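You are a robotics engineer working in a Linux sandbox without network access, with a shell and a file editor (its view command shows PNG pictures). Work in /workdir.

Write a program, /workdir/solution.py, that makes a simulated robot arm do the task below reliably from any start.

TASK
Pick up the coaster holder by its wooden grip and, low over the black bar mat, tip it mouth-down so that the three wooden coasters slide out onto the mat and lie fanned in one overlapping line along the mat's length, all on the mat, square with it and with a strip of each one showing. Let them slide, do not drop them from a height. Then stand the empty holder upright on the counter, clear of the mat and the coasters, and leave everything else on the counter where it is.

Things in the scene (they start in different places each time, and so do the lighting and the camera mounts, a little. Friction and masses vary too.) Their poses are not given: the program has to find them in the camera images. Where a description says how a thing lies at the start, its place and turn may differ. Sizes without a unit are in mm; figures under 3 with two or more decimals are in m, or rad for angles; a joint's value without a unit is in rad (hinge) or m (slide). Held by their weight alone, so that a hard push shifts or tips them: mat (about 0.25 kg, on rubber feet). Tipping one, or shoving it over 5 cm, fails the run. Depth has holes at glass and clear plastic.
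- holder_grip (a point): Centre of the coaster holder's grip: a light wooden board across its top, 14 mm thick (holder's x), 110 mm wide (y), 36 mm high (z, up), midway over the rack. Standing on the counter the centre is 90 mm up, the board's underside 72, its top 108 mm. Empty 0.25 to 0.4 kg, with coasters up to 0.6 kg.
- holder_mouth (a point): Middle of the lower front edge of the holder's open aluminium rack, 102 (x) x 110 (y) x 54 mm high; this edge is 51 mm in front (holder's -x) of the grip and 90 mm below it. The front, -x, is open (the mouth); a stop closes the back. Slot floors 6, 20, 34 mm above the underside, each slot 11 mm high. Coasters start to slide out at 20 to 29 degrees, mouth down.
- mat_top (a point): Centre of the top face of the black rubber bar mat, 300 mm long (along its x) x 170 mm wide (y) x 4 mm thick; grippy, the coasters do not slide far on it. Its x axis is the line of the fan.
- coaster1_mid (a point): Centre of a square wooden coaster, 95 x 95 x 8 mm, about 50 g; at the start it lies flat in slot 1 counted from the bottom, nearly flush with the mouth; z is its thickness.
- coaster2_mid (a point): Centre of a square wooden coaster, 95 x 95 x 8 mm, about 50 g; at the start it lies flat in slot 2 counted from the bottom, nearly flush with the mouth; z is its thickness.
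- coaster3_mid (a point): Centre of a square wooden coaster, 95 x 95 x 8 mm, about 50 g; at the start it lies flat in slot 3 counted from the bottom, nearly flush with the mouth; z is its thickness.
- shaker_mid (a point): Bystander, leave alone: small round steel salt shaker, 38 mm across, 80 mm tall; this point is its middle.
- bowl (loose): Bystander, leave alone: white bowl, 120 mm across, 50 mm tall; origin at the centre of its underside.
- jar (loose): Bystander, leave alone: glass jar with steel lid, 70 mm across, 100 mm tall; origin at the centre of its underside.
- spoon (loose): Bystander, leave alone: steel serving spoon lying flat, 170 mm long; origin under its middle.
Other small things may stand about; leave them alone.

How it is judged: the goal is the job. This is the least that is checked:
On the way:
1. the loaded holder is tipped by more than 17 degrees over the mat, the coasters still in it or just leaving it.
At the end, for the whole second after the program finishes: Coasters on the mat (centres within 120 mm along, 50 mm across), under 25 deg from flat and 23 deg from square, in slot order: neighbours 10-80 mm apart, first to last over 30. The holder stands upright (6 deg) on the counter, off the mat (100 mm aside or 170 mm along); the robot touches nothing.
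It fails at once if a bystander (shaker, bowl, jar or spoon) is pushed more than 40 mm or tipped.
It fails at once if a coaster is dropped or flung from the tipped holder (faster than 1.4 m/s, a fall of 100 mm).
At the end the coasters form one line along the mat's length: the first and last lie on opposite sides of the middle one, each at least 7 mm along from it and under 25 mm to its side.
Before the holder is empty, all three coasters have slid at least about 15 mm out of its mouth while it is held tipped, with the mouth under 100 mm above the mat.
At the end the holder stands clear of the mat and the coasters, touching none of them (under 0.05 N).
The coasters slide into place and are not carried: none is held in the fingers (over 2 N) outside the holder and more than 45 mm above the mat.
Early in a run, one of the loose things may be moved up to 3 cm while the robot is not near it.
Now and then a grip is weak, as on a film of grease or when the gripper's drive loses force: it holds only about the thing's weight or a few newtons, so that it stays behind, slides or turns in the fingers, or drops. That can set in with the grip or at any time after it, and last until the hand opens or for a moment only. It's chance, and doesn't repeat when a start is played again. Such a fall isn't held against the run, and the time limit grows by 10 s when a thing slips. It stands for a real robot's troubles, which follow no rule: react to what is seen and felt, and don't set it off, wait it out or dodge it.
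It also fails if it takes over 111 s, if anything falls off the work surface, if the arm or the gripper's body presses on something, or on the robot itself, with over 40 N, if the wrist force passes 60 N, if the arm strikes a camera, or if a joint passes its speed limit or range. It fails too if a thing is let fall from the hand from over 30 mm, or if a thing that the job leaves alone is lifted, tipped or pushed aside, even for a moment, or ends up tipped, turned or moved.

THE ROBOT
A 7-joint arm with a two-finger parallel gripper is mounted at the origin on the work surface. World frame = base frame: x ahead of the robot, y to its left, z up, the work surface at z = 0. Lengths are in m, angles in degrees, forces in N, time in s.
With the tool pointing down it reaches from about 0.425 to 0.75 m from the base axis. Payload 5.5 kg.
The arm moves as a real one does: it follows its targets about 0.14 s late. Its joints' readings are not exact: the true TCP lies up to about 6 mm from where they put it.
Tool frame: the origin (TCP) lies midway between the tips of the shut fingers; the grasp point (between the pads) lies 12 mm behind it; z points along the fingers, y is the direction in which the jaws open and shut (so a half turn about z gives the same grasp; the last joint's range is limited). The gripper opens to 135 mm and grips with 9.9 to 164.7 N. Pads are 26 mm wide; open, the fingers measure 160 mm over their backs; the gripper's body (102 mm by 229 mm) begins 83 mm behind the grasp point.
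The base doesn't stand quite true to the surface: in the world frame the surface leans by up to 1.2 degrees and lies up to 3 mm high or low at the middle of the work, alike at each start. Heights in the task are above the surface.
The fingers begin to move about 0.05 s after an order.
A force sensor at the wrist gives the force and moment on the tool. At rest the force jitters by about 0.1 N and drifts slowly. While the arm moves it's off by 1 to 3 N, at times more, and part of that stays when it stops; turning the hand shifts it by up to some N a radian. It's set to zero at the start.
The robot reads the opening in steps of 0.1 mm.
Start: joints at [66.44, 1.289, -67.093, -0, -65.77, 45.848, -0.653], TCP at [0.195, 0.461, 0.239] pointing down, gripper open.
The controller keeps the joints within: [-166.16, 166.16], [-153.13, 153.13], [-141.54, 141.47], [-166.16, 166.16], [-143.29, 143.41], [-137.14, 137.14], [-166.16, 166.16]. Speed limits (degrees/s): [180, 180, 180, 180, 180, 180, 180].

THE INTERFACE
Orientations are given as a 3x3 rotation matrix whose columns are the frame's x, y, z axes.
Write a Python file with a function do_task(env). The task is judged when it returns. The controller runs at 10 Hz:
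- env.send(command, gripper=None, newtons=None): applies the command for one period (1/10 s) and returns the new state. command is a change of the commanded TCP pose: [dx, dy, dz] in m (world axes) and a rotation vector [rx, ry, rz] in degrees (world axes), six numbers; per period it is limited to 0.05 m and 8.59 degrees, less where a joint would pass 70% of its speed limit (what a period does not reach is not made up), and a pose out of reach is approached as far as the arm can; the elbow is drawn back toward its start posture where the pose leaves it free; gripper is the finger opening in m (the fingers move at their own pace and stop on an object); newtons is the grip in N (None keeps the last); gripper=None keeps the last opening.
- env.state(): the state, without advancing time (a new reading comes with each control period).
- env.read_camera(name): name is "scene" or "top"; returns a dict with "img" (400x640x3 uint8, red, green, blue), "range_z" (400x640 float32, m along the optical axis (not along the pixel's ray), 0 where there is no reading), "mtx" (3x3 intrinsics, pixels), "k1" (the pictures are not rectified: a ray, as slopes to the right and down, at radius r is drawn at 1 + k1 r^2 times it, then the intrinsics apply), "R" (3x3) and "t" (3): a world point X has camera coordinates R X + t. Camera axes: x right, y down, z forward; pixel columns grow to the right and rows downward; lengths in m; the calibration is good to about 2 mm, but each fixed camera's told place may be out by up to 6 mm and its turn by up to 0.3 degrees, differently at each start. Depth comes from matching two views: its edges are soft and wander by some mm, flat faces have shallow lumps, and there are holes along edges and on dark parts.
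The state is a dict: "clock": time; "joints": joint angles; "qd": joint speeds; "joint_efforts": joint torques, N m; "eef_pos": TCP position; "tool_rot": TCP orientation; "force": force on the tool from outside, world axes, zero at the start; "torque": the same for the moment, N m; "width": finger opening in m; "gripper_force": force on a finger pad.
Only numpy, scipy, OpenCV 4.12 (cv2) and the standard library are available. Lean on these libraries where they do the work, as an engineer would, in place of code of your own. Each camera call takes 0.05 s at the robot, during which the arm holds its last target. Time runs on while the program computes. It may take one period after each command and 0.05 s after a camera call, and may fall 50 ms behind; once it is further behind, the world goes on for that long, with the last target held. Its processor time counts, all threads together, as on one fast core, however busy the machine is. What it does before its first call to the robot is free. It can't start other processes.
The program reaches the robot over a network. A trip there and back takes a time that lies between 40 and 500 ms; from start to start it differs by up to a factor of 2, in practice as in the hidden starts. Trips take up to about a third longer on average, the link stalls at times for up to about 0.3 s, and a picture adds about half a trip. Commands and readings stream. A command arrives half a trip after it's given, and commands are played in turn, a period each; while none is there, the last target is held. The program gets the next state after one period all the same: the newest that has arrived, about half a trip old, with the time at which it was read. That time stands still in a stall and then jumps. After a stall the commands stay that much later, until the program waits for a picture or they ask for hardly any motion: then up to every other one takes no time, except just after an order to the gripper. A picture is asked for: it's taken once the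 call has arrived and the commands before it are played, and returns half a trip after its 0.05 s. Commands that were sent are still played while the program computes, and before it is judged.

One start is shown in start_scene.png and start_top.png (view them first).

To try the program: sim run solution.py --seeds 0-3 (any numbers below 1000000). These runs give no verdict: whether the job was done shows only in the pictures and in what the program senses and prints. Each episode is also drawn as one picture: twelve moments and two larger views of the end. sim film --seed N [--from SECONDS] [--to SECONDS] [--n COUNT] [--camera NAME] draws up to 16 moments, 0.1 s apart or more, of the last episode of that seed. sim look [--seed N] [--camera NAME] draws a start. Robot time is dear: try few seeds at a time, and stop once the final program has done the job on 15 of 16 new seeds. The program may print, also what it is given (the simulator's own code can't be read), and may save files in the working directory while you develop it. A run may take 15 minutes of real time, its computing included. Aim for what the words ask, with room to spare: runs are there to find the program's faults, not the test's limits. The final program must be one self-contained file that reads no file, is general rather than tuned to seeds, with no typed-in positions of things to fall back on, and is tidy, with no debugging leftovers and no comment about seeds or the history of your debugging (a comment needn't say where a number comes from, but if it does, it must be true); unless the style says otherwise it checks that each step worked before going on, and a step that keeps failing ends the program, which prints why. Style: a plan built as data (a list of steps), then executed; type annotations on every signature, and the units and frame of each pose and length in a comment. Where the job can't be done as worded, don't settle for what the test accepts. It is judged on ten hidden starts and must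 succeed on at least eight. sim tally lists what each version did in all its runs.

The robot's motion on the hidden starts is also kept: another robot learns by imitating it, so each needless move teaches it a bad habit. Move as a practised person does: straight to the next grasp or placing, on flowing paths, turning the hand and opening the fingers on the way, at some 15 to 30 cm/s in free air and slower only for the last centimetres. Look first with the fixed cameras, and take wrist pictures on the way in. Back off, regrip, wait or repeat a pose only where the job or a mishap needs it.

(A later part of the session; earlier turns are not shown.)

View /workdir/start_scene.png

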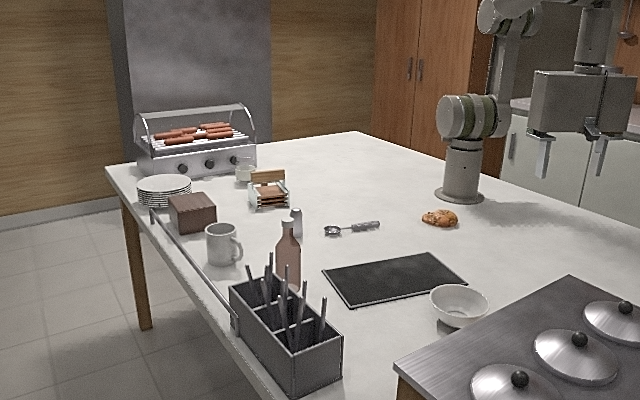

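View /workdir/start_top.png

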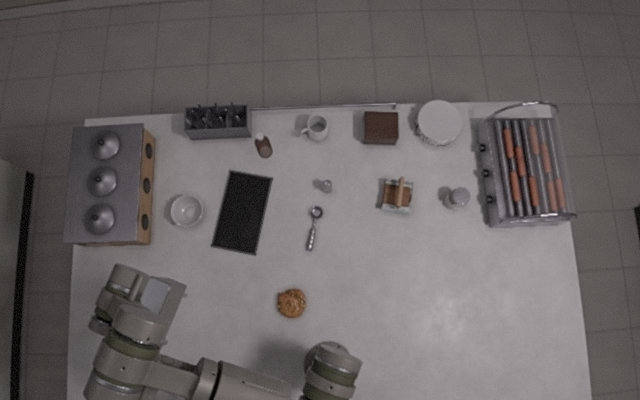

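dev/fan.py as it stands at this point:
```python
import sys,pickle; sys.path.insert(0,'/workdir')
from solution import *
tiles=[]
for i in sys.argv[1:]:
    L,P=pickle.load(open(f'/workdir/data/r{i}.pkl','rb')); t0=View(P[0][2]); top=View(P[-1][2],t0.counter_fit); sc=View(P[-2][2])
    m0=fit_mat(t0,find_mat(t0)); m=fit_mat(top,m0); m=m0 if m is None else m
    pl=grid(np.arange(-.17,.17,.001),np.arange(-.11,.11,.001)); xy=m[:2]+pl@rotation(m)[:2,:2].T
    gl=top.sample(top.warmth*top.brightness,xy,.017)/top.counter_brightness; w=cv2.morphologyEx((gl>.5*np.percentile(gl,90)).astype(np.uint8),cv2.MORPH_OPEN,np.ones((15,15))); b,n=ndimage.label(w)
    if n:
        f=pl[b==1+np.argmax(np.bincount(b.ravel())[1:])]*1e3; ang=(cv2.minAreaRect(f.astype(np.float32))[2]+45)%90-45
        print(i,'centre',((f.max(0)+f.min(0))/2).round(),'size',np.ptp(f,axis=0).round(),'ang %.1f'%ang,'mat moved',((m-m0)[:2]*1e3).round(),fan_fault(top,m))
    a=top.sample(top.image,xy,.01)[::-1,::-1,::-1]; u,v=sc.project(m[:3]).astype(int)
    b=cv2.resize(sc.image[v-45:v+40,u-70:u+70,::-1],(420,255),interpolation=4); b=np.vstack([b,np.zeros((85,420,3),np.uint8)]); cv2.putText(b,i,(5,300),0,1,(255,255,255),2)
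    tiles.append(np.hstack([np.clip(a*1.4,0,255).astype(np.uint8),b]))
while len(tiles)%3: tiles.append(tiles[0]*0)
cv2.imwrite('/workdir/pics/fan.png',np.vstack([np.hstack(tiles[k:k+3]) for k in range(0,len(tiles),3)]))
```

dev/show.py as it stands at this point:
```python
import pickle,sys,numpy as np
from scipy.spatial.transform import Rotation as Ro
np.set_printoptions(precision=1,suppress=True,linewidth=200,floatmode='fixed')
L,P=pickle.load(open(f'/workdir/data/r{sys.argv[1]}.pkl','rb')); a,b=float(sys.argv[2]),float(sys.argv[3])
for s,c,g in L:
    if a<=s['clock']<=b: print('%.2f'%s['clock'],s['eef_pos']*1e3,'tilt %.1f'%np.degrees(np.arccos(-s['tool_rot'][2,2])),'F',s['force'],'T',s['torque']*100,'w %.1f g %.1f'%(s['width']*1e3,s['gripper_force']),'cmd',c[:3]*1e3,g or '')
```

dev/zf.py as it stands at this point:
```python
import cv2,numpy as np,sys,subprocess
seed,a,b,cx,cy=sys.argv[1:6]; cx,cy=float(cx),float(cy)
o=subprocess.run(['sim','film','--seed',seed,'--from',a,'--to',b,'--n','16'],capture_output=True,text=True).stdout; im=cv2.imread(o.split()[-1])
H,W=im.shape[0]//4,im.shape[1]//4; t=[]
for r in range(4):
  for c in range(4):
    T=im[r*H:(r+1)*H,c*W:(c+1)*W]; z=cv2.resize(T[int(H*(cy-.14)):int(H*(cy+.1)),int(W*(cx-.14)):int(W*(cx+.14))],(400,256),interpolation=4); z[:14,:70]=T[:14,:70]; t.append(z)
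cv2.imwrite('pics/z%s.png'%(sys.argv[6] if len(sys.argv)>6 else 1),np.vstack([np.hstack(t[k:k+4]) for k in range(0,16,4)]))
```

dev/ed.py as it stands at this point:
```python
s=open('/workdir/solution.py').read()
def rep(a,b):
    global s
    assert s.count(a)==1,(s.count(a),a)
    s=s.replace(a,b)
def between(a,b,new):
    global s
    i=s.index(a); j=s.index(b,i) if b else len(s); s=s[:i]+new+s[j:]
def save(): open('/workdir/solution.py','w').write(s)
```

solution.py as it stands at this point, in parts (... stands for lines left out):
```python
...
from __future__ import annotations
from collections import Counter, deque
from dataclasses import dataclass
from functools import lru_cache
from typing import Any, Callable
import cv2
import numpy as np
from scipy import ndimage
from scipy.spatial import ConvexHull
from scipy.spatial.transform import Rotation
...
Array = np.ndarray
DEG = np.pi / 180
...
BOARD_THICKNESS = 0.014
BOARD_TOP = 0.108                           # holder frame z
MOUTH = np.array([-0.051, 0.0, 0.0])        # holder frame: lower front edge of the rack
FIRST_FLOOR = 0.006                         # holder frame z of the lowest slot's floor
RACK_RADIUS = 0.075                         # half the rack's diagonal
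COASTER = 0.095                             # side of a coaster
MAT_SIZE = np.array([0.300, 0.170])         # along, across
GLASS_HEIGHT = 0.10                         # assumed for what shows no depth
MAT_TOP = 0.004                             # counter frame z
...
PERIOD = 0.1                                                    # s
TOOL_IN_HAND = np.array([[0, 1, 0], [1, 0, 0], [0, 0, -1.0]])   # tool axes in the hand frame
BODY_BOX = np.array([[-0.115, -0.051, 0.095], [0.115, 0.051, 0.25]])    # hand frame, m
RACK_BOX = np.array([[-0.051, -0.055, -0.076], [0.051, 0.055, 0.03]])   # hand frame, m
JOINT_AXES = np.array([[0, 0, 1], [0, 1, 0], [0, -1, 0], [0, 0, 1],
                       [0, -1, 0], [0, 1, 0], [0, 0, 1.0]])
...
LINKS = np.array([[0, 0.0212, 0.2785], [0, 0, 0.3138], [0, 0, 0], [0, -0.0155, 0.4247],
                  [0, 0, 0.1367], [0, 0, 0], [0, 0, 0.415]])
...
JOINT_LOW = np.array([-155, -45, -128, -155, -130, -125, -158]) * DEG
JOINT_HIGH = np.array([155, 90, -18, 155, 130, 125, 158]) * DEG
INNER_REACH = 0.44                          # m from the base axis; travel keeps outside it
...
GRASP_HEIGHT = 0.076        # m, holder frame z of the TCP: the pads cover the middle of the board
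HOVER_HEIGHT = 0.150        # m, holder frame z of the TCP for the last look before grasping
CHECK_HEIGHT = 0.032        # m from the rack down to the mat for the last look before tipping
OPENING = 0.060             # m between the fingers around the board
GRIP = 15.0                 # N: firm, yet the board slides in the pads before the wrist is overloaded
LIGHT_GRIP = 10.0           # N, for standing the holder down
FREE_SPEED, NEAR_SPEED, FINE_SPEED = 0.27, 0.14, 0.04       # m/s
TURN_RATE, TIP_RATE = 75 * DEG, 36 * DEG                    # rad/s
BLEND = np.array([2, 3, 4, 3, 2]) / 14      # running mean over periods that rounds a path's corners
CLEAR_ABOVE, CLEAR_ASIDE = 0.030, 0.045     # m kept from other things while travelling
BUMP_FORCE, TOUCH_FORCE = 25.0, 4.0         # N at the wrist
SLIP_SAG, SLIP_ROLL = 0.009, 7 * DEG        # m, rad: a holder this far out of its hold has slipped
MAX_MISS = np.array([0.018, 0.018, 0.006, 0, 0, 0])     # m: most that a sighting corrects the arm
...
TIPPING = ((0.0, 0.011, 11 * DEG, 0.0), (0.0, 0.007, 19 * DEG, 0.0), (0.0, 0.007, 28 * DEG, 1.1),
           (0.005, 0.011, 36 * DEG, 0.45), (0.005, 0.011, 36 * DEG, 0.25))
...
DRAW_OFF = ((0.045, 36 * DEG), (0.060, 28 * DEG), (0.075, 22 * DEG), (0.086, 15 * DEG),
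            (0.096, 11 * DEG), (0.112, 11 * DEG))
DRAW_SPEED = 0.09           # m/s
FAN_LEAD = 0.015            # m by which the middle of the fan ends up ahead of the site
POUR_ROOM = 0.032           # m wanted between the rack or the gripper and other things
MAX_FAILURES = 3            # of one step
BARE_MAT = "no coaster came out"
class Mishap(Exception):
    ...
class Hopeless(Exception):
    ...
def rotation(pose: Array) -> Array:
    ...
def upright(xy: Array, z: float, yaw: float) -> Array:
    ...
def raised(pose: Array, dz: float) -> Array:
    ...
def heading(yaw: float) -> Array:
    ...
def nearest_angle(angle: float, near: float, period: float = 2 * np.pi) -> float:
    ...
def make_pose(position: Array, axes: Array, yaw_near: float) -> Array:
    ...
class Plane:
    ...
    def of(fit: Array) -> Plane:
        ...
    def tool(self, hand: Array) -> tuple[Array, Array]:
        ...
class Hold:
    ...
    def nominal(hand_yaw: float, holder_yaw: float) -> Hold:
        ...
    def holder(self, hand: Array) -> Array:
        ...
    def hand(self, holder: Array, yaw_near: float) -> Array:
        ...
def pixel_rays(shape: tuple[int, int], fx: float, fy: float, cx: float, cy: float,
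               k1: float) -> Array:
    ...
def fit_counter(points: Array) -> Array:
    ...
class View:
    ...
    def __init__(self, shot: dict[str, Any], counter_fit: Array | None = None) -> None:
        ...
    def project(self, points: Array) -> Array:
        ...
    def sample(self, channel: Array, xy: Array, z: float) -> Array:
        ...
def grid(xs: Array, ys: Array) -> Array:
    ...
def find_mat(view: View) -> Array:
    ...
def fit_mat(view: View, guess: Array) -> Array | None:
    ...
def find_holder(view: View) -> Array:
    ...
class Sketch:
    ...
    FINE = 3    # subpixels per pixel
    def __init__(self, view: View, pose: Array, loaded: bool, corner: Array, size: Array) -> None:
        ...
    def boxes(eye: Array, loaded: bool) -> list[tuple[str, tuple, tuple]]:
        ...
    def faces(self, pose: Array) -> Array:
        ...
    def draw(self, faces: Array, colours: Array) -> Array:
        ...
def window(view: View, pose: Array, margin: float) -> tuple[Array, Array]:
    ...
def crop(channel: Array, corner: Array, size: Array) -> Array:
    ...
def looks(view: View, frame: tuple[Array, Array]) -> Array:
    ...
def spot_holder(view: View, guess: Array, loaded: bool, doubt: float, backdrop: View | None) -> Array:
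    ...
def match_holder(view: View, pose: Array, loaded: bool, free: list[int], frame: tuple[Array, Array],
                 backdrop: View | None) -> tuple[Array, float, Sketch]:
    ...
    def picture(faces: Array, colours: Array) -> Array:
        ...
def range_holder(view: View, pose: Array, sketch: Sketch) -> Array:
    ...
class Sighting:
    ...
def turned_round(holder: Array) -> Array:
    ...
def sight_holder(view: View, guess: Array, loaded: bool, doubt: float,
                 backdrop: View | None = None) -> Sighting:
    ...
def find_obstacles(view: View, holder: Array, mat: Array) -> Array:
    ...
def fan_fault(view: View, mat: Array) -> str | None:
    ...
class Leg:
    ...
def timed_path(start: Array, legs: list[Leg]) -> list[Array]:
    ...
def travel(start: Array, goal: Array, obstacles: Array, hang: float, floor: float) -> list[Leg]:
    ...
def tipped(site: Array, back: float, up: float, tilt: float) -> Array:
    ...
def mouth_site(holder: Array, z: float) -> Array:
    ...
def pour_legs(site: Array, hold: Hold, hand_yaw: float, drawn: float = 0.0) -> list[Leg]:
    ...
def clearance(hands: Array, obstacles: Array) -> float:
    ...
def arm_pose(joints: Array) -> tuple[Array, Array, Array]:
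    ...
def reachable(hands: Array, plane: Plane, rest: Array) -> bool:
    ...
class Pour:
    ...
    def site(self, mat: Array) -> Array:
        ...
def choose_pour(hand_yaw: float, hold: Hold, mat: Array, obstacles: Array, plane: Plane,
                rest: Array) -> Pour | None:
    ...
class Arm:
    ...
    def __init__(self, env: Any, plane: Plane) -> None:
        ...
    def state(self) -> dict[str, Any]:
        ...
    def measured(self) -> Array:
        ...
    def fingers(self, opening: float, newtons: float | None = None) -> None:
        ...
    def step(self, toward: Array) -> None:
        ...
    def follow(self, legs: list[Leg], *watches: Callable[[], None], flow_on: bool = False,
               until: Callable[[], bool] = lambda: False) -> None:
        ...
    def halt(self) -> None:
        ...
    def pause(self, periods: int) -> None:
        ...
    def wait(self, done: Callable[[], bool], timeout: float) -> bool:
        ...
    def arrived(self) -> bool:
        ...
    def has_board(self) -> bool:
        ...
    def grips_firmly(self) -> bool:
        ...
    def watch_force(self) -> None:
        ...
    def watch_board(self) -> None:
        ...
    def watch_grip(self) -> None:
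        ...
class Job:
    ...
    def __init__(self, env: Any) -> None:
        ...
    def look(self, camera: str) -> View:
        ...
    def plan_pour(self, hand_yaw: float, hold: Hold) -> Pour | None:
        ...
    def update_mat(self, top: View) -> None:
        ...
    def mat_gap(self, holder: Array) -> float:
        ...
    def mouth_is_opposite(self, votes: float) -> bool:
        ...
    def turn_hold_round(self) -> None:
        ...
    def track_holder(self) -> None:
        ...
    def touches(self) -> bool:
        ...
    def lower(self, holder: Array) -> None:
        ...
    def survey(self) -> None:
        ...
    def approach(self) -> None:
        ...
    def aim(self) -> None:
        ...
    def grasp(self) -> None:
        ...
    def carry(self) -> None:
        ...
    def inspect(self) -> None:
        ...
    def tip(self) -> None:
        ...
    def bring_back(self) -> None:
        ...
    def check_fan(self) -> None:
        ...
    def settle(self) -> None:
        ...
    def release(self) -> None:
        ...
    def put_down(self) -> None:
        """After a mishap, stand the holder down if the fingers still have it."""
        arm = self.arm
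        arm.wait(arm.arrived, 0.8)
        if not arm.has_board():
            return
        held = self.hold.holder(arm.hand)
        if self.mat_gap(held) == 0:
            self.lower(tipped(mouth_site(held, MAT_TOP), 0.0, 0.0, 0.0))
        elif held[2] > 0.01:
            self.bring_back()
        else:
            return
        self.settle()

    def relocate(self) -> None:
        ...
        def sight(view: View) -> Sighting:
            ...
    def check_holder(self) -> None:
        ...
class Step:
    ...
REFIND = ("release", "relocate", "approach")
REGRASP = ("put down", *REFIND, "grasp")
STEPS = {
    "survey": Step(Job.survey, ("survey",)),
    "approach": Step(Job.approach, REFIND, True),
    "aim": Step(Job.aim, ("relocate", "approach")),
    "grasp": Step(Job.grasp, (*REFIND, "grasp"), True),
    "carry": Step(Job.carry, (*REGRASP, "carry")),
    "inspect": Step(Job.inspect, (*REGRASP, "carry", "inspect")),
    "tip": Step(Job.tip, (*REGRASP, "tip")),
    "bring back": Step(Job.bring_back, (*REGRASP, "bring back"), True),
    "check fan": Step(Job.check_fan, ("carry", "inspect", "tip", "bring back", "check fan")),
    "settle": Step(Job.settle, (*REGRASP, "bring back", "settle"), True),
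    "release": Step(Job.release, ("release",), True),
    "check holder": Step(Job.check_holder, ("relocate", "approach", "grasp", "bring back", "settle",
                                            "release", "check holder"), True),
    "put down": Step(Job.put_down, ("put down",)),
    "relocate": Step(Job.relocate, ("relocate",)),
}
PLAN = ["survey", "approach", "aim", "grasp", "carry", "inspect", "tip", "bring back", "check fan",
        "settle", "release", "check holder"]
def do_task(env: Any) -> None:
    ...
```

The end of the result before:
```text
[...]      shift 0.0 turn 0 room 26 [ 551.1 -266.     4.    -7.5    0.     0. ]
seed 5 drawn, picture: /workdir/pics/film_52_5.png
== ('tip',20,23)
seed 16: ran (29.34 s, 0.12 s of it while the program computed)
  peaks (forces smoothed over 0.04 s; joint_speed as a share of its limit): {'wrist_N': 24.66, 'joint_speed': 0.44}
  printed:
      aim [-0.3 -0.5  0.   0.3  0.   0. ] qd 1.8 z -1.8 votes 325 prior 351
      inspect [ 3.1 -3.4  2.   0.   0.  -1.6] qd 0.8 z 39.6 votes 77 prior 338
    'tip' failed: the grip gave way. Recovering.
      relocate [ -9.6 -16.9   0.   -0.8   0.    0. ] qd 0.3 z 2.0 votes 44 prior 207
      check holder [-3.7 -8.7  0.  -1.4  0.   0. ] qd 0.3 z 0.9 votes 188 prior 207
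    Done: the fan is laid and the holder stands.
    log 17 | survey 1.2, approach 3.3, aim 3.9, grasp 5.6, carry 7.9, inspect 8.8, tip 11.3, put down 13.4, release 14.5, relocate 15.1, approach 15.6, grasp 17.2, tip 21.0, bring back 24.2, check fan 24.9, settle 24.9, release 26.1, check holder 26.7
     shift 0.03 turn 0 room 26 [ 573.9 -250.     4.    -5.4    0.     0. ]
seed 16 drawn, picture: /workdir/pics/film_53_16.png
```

```bash
cd /workdir; python3 dev/fan.py 15 16 17; python3 dev/show.py 17 10.6 14 | cut -c1-130; python3 dev/zf.py 16 10.6 21 .38 .48 1; python3 dev/zf.py 5 7.3 9.8 .38 .46 2
```

View /workdir/pics/fan.png

View /workdir/pics/z1.png

View /workdir/pics/z2.png

```text
15 centre [ 4. -1.] size [149.  99.] ang 0.0 mat moved [20. -8.] None
16 centre [-8. -2.] size [169. 102.] ang -0.9 mat moved [-24. -10.] None
17 centre [-10.  -3.] size [148. 100.] ang 0.0 mat moved [ -6. -18.] None
10.69 [ 571.0 -245.8   94.7] tilt 22.9 F [ 1.3 -0.3 -5.2] T [ 20.1 130.3  -3.9] w 13.9 g 15.0 cmd [-1.4  0.1  0.5] 
10.78 [ 570.1 -245.4   95.0] tilt 23.6 F [ 0.8  0.2 -5.0] T [ 20.9 133.2  -4.1] w 13.9 g 15.0 cmd [-1.5  0.2  0.7] 
10.88 [ 568.9 -245.0   95.3] tilt 24.4 F [ 0.7 -0.0 -4.6] T [ 21.5 138.2  -2.9] w 13.9 g 15.0 cmd [-1.6  0.2  0.8] 0.0175
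10.96 [ 567.9 -244.8   95.6] tilt 25.1 F [ 0.7  0.2 -4.4] T [ 22.1 141.5  -4.7] w 13.9 g 15.0 cmd [-1.6  0.2  0.9] 
11.02 [ 567.2 -244.7   95.7] tilt 25.6 F [ 1.0 -0.2 -5.3] T [ 22.1 143.5  -3.7] w 13.9 g 15.0 cmd [-1.4  0.1  0.8] 
11.18 [ 565.0 -244.5   96.3] tilt 27.2 F [ 0.6  0.4 -4.9] T [ 21.0 148.9  -5.4] w 13.9 g 15.0 cmd [-1.0  0.1  0.6] 
11.28 [ 564.0 -244.7   97.6] tilt 28.7 F [ 7.9  0.9 -5.2] T [   7.7 -131.9    6.7] w 16.4 g 7.9 cmd [0.1 0.0 0.8] 
11.34 [ 564.1 -245.2   99.1] tilt 29.7 F [ 3.1  0.5 -0.3] T [15.2 55.3 -1.2] w 17.2 g 0.5 cmd [ 1.8 -0.1  1.6] 
11.44 [ 562.4 -245.0  100.0] tilt 31.2 F [ 1.9  0.2 -0.2] T [13.4 68.8 -4.6] w 17.5 g 0.4 cmd [0.0 0.0 0.0] 
11.58 [ 560.2 -244.5  101.1] tilt 33.3 F [ 0.4 -0.3  0.1] T [ 10.1 132.4 -11.9] w 15.6 g 14.8 cmd [0.0 0.0 0.0] 
11.68 [ 558.7 -244.1  101.2] tilt 34.3 F [-0.5 -0.9 -1.1] T [ -0.7 160.9 -19.1] w 15.6 g 14.8 cmd [0.0 0.0 0.0] 
11.73 [ 558.3 -243.9  101.3] tilt 34.7 F [-0.5 -1.3 -1.9] T [ -7.6 181.6 -24.0] w 15.6 g 14.9 cmd [0.0 0.0 0.0] 
11.82 [ 558.2 -243.4  101.5] tilt 35.1 F [ 0.2 -0.5 -3.0] T [  7.2 184.8 -13.2] w 15.6 g 14.7 cmd [0.0 0.0 0.0] 
11.95 [ 558.5 -242.5  101.8] tilt 35.3 F [ 1.1 -0.1 -3.7] T [ 13.2 170.9 -10.3] w 15.4 g 14.4 cmd [0.0 0.0 0.0] 
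12.05 [ 558.5 -242.4  101.8] tilt 35.3 F [ 0.9 -0.4 -3.6] T [  9.2 171.0 -12.1] w 15.4 g 14.4 cmd [0.0 0.0 0.0] 
12.18 [ 558.9 -242.8  102.1] tilt 35.4 F [ 0.7  0.2 -3.8] T [ 28.0 174.6  -1.2] w 15.5 g 14.4 cmd [ 0.8 -0.1 -0.3] 
12.28 [ 559.5 -243.6  102.6] tilt 35.5 F [ 1.0  0.3 -3.6] T [ 28.8 173.5  -1.3] w 15.4 g 14.4 cmd [ 1.9 -0.2 -0.7] 
12.38 [ 559.8 -244.1  102.9] tilt 35.5 F [ 0.7  0.1 -3.8] T [ 29.9 174.3  -1.1] w 15.5 g 14.4 cmd [ 3.5 -0.3 -1.2] 
12.47 [ 560.1 -244.5  103.2] tilt 35.6 F [ 0.8  0.1 -3.8] T [ 33.7 176.1  -0.9] w 15.5 g 14.4 cmd [ 4.6 -0.5 -1.6] 
12.58 [ 560.5 -245.0  103.5] tilt 35.6 F [ 0.9  0.4 -4.1] T [ 35.0 176.4  -0.2] w 15.7 g 9.7 cmd [ 5.4 -0.5 -1.9] 
12.59 [ 560.5 -245.1  103.5] tilt 35.7 F [ 0.8  0.3 -4.2] T [ 34.8 177.5   0.3] w 15.7 g 9.7 cmd [ 5.4 -0.5 -1.9] 
12.74 [ 561.8 -242.6  103.1] tilt 34.7 F [ 1.0 -0.2 -4.2] T [ 18.0 159.9  -2.7] w 15.6 g 9.5 cmd [ 5.4 -0.5 -1.9] 
12.84 [ 563.9 -243.3  102.1] tilt 33.0 F [ 0.2 -0.4 -4.3] T [ 21.0 159.0  -5.5] w 15.6 g 9.5 cmd [ 5.4 -0.5 -1.9] 
12.98 [ 569.9 -243.9  100.8] tilt 29.4 F [ 0.7  0.6 -0.3] T [16.8 99.1  4.4] w 15.6 g 9.6 cmd [ 5.4 -0.5 -1.9] 
13.08 [ 575.5 -244.8  100.0] tilt 26.1 F [0.4 1.2 1.9] T [32.9 52.3 12.7] w 15.6 g 9.7 cmd [ 5.4 -0.5 -1.9] 
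13.17 [ 580.5 -245.5   99.1] tilt 23.3 F [1.5 0.7 2.9] T [34.2 26.6 13.3] w 15.6 g 9.8 cmd [ 4.6 -0.5 -2.2] 
13.28 [ 587.5 -246.3   97.4] tilt 19.2 F [2.3 1.8 3.7] T [27.4 -1.9  9.3] w 15.6 g 9.8 cmd [ 3.5 -0.4 -2.6] 
13.37 [ 592.3 -246.9   96.0] tilt 16.2 F [1.5 1.2 4.4] T [ 20.2 -14.3   6.4] w 15.6 g 9.8 cmd [ 1.9 -0.2 -2.7] 
13.47 [ 597.9 -247.6   94.1] tilt 12.6 F [3.3 0.5 3.6] T [  8.6 -23.6   3.2] w 15.6 g 9.7 cmd [0.0 0.0 0.0] 0.06
13.56 [ 602.8 -248.2   92.1] tilt 9.4 F [ 3.7 -0.1  2.8] T [  4.0 -36.6   1.7] w 15.5 g 9.6 cmd [0.0 0.0 0.0] 
13.69 [ 609.5 -249.0   89.1] tilt 5.2 F [4.0 0.4 5.6] T [  6.1 -76.4   0.7] w 15.5 g 9.7 cmd [0.0 0.0 2.0] 
13.78 [ 609.6 -249.1   87.6] tilt 2.7 F [-11.0   1.3  23.3] T [ 32.7 297.0  -7.9] w 15.0 g 10.6 cmd [0.1 0.1 5.0] 
13.88 [ 611.2 -249.4   84.1] tilt 1.3 F [ 1.4 -0.4 -0.3] T [ 1.4 -3.2 -2.3] w 19.1 g 0.0 cmd [0.1 0.1 9.0] 
13.97 [ 613.5 -249.2   81.8] tilt 0.9 F [ 1.1 -0.1 -0.3] T [ 4.6 -4.7 -1.1] w 36.6 g 0.0 cmd [ 0.1  0.2 12.0]
```

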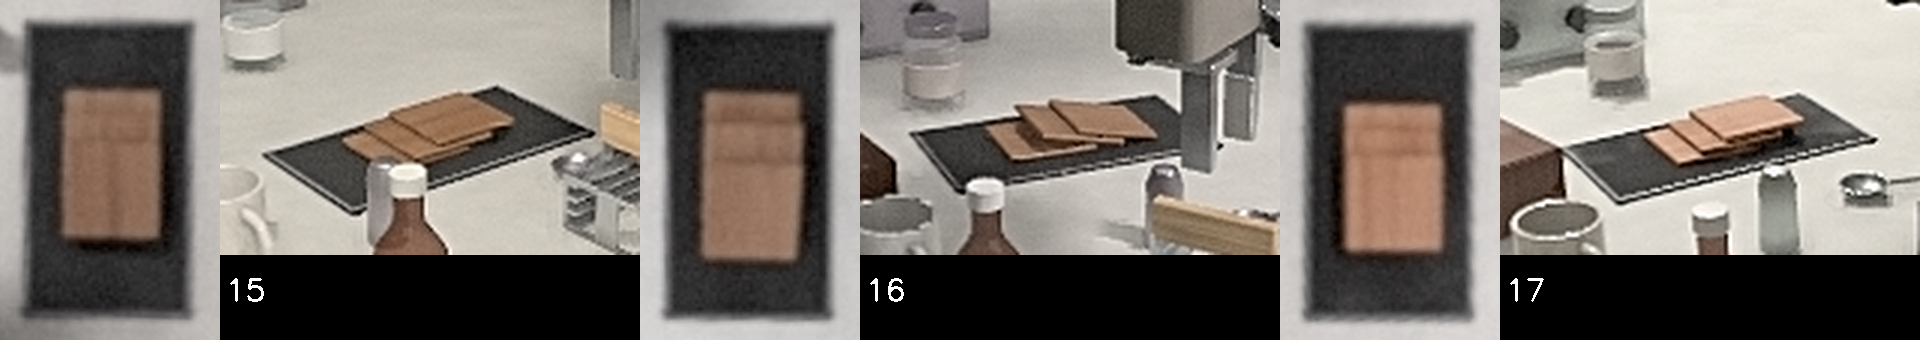

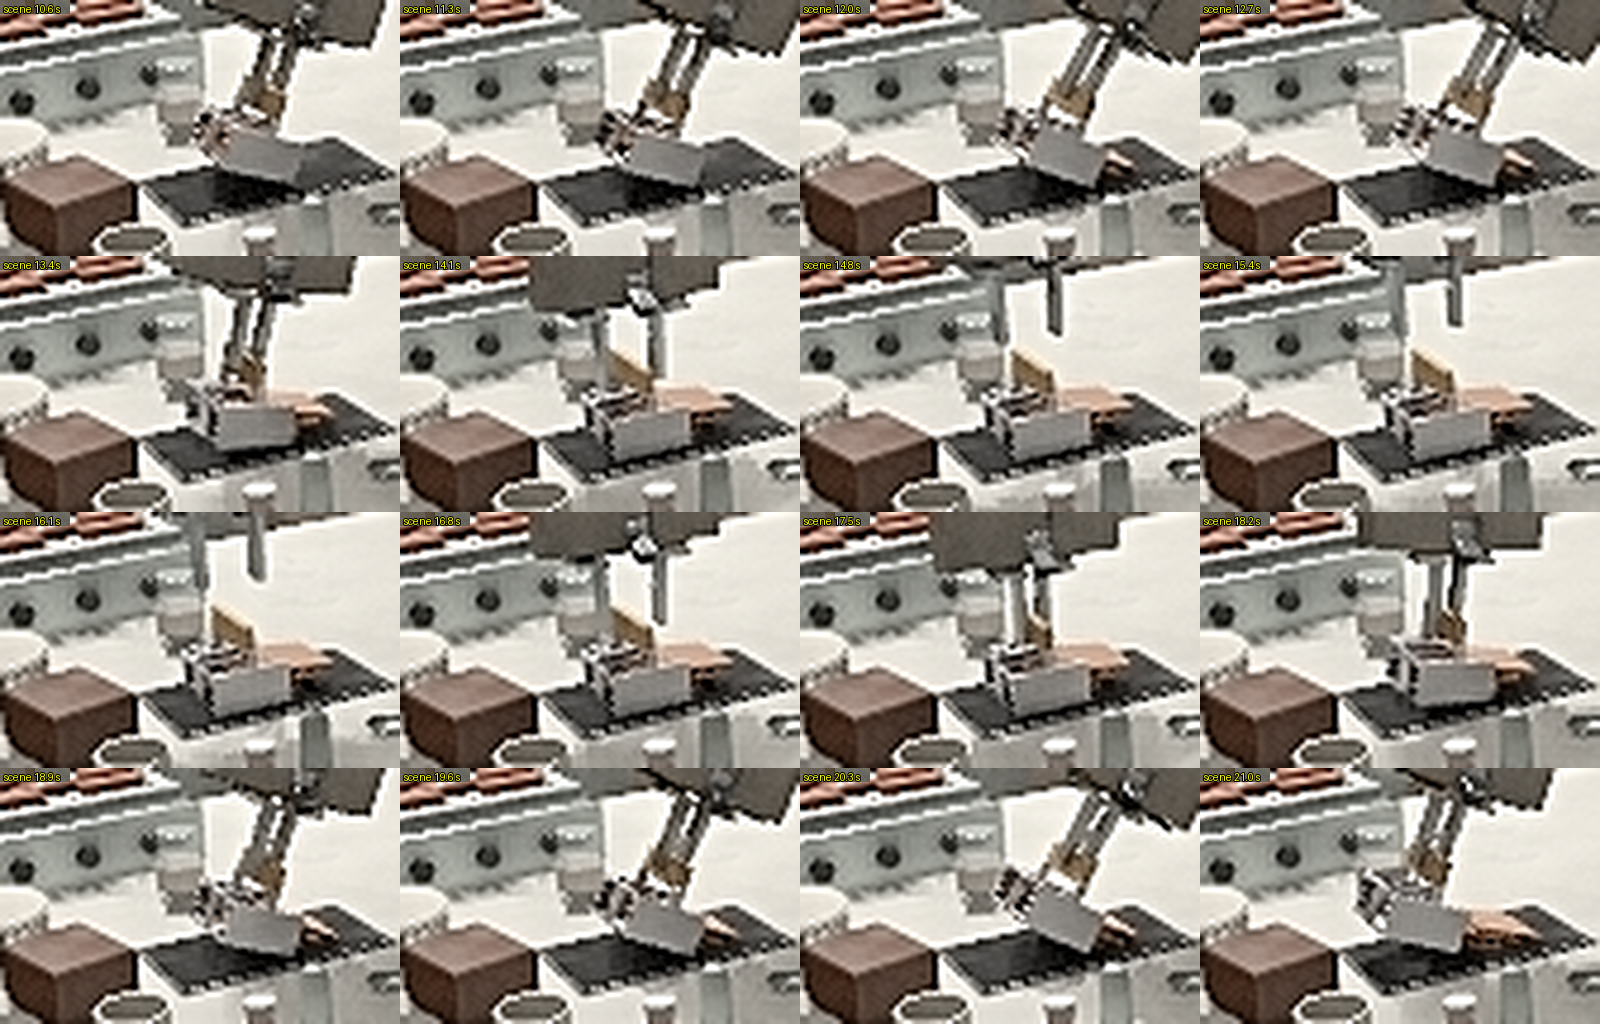

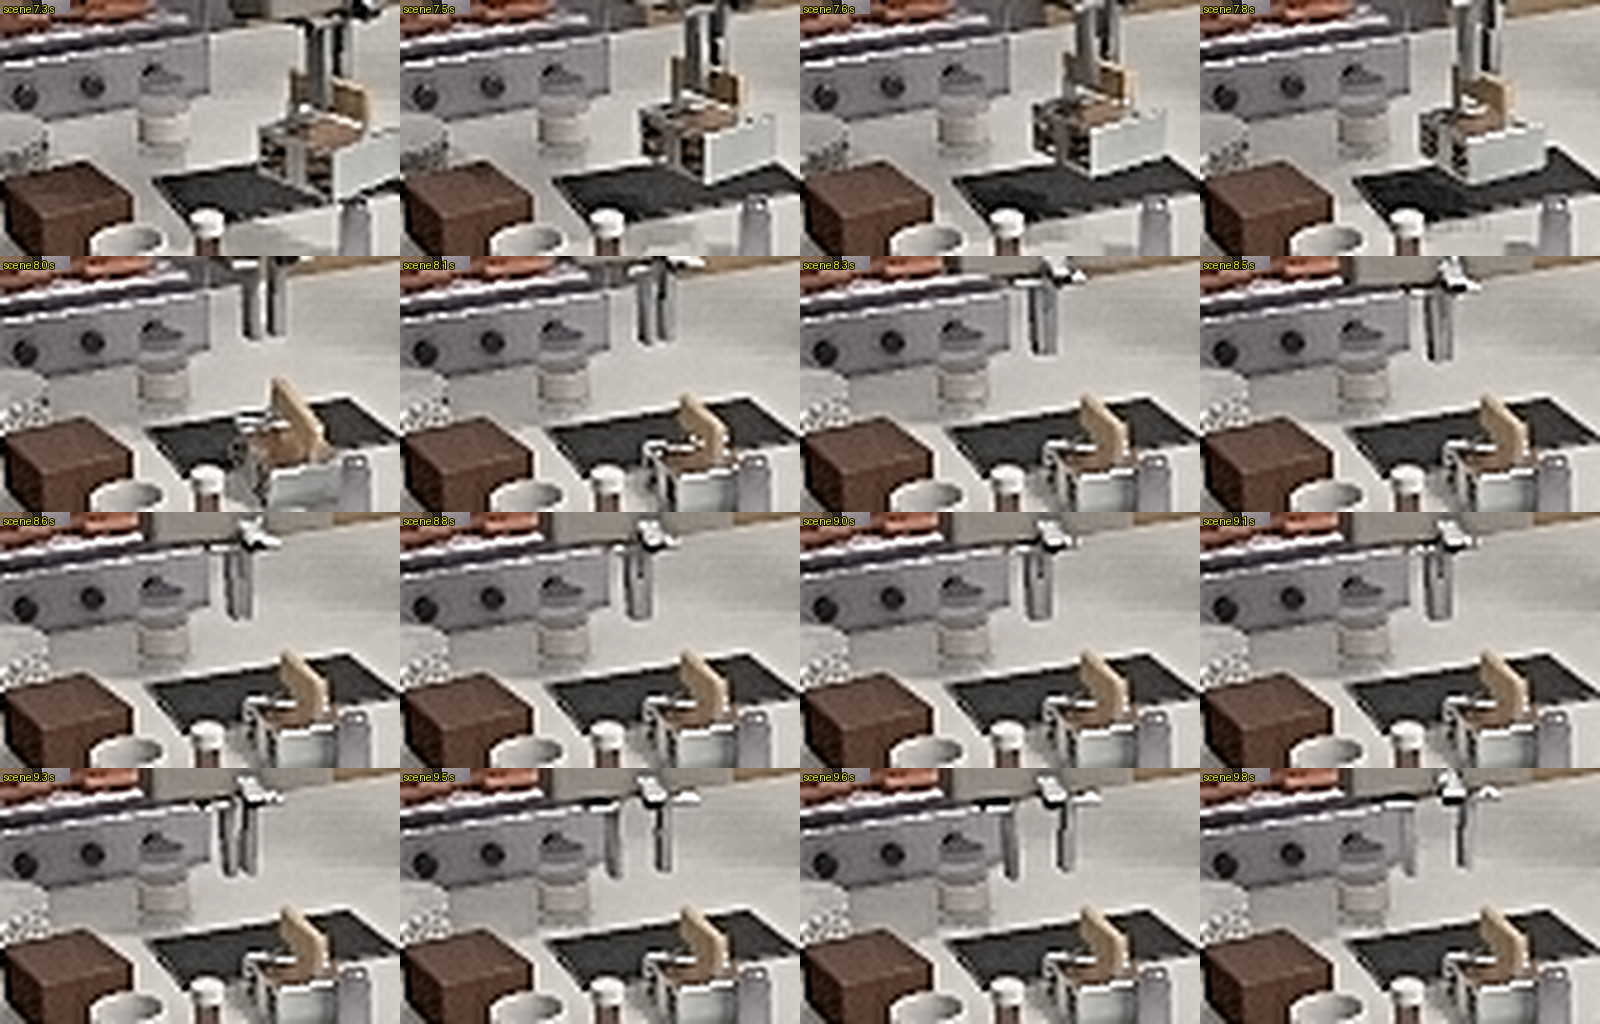

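```bash
cd /workdir/dev; python3 - <<'E'
from ed import *
rep('''            self.lower(tipped(mouth_site(held, MAT_TOP), 0.0, 0.0, 0.0))
''','''            standing = tipped(mouth_site(held, MAT_TOP), 0.0, 0.0, 0.0)
            level = self.hold.hand(raised(standing, 0.018), arm.hand[3])
            arm.follow([Leg(level, NEAR_SPEED, TIP_RATE)], self.track_holder, arm.watch_board, flow_on=True)
            self.lower(standing)
''')
save()
E
sed -i 's/g=0.0175/g=0.024/' hook.py
cd ..; f(){ (cat solution.py dev/wrap.py dev/hook.py; echo "_FAULT=$2"; echo "$3") > dev/fault.py; echo "== $2"; sim run dev/fault.py --seeds $1 | grep -v '^1 run'; }; f 22 "('tip',30,35)"; f 25 "('bring back',9,13)"; f 24 "('none',1,2)" "
_sv=STEPS['survey']
def _bad(j):
    _sv.action(j); j.holder=j.home=turned_round(j.holder); j.votes=1e5
STEPS['survey']=Step(_bad,_sv.instead)"; python3 dev/fan.py 18 19 20;  python3 dev/zf.py 22 10.8 18.3 .45 .46 1
```

View /workdir/pics/fan.png

View /workdir/pics/z1.png

```text
== ('tip',30,35)
seed 22: stopped at 13.02 s: the force at the wrist passed 60 N (13.02 s, 0.2 s of it while the program computed)
  peaks (forces smoothed over 0.04 s; joint_speed as a share of its limit): {'wrist_N': 62.62, 'joint_speed': 0.45}
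  printed:
      aim [-0.2 -0.2  0.   0.3  0.   0. ] qd 3.4 z -0.0 votes 367 prior 377
      inspect [-1.1 -2.5  1.   0.   0.  -1.3] qd 0.8 z 39.9 votes 163 prior 372
    'tip' failed: the grip gave way. Recovering.
    Exception ignored in: <_io.TextIOWrapper mode='rw' encoding='UTF-8'>
    Traceback (most recent call last):
    BrokenPipeError: [Errno 32] Broken pipe
seed 22 drawn, picture: /workdir/pics/film_54_22.png
== ('bring back',9,13)
seed 25: ran (35.44 s, 0.33 s of it while the program computed)
  peaks (forces smoothed over 0.04 s; joint_speed as a share of its limit): {'wrist_N': 11.38, 'joint_speed': 0.42}
  printed:
      aim [-0.1 -0.8  0.  -1.   0.   0. ] qd 2.0 z 1.3 votes 272 prior 294
      inspect [-0.1  1.8  2.1  0.   0.   0.6] qd 0.7 z 40.7 votes 328 prior 283
    'bring back' failed: the holder slipped out of the fingers. Recovering.
      relocate [ 3.9  0.1  0.  -1.6  0.   0. ] qd 2.1 z -1.3 votes 52 prior 305
      check holder [-11.8 -15.5   0.   -1.2   0.    0. ] qd 1.2 z 1.0 votes 79 prior 305
    Done: the fan is laid and the holder stands.
    log 18 | survey 0.9, approach 4.5, aim 5.0, grasp 6.6, carry 8.9, inspect 13.2, tip 17.0, bring back 18.7, put down 19.5, release 20.2, relocate 23.6, approach 25.8, grasp 27.3, bring back 30.6, check fan 31.1, settle 31.4, release 32.6, check holder 33.1
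     shift 0.03 turn 0 room 35 [596.8  85.6   4.   -4.1   0.    0. ]
seed 25 drawn, picture: /workdir/pics/film_55_25.png
== ('none',1,2)
seed 24: ran (30.05 s, 0.31 s of it while the program computed)
  peaks (forces smoothed over 0.04 s; joint_speed as a share of its limit): {'wrist_N': 10.89, 'joint_speed': 0.31}
  printed:
      aim [-0.1 -0.1  0.   0.3 -0.  -0. ] qd 2.7 z -0.5 votes -751 prior 100000
      inspect [ 4.6  7.9 -0.7  0.   0.   0.7] qd 0.3 z 36.1 votes -268 prior 49625
    'check fan' failed: no coaster came out. Recovering.
      inspect [ 4.9 10.1 -1.7  0.   0.   0.4] qd 0.2 z 35.6 votes 246 prior 500
      check holder [ -5.5 -11.4   0.    1.8   0.    0. ] qd 1.0 z 1.9 votes 50 prior 373
    Done: the fan is laid and the holder stands.
    log 19 | survey 0.8, approach 3.2, aim 3.7, grasp 5.2, carry 7.7, inspect 8.4, tip 12.2, bring back 15.3, check fan 15.7, carry 18.3, inspect 19.0, tip 22.8, bring back 25.7, check fan 26.3, settle 26.3, release 27.5, check holder 27.9
     shift 0.0 turn 0 room 70 [ 532.6 -146.2    4.     0.     0.     0. ]
seed 24 drawn, picture: /workdir/pics/film_56_24.png
18 centre [-26.   2.] size [174. 102.] ang 1.9 mat moved [ 16. -14.] None
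19 centre [-9. -5.] size [172. 102.] ang 0.0 mat moved [-10. -28.] None
Traceback (most recent call last):
  File "/workdir/dev/fan.py", line 5, in <module>
    L,P=pickle.load(open(f'/workdir/data/r{i}.pkl','rb')); t0=View(P[0][2]); top=View(P[-1][2],t0.counter_fit); sc=View(P[-2][2])
                    ~~~~^^^^^^^^^^^^^^^^^^^^^^^^^^^^^^^^
FileNotFoundError: [Errno 2] No such file or directory: '/workdir/data/r20.pkl'
```

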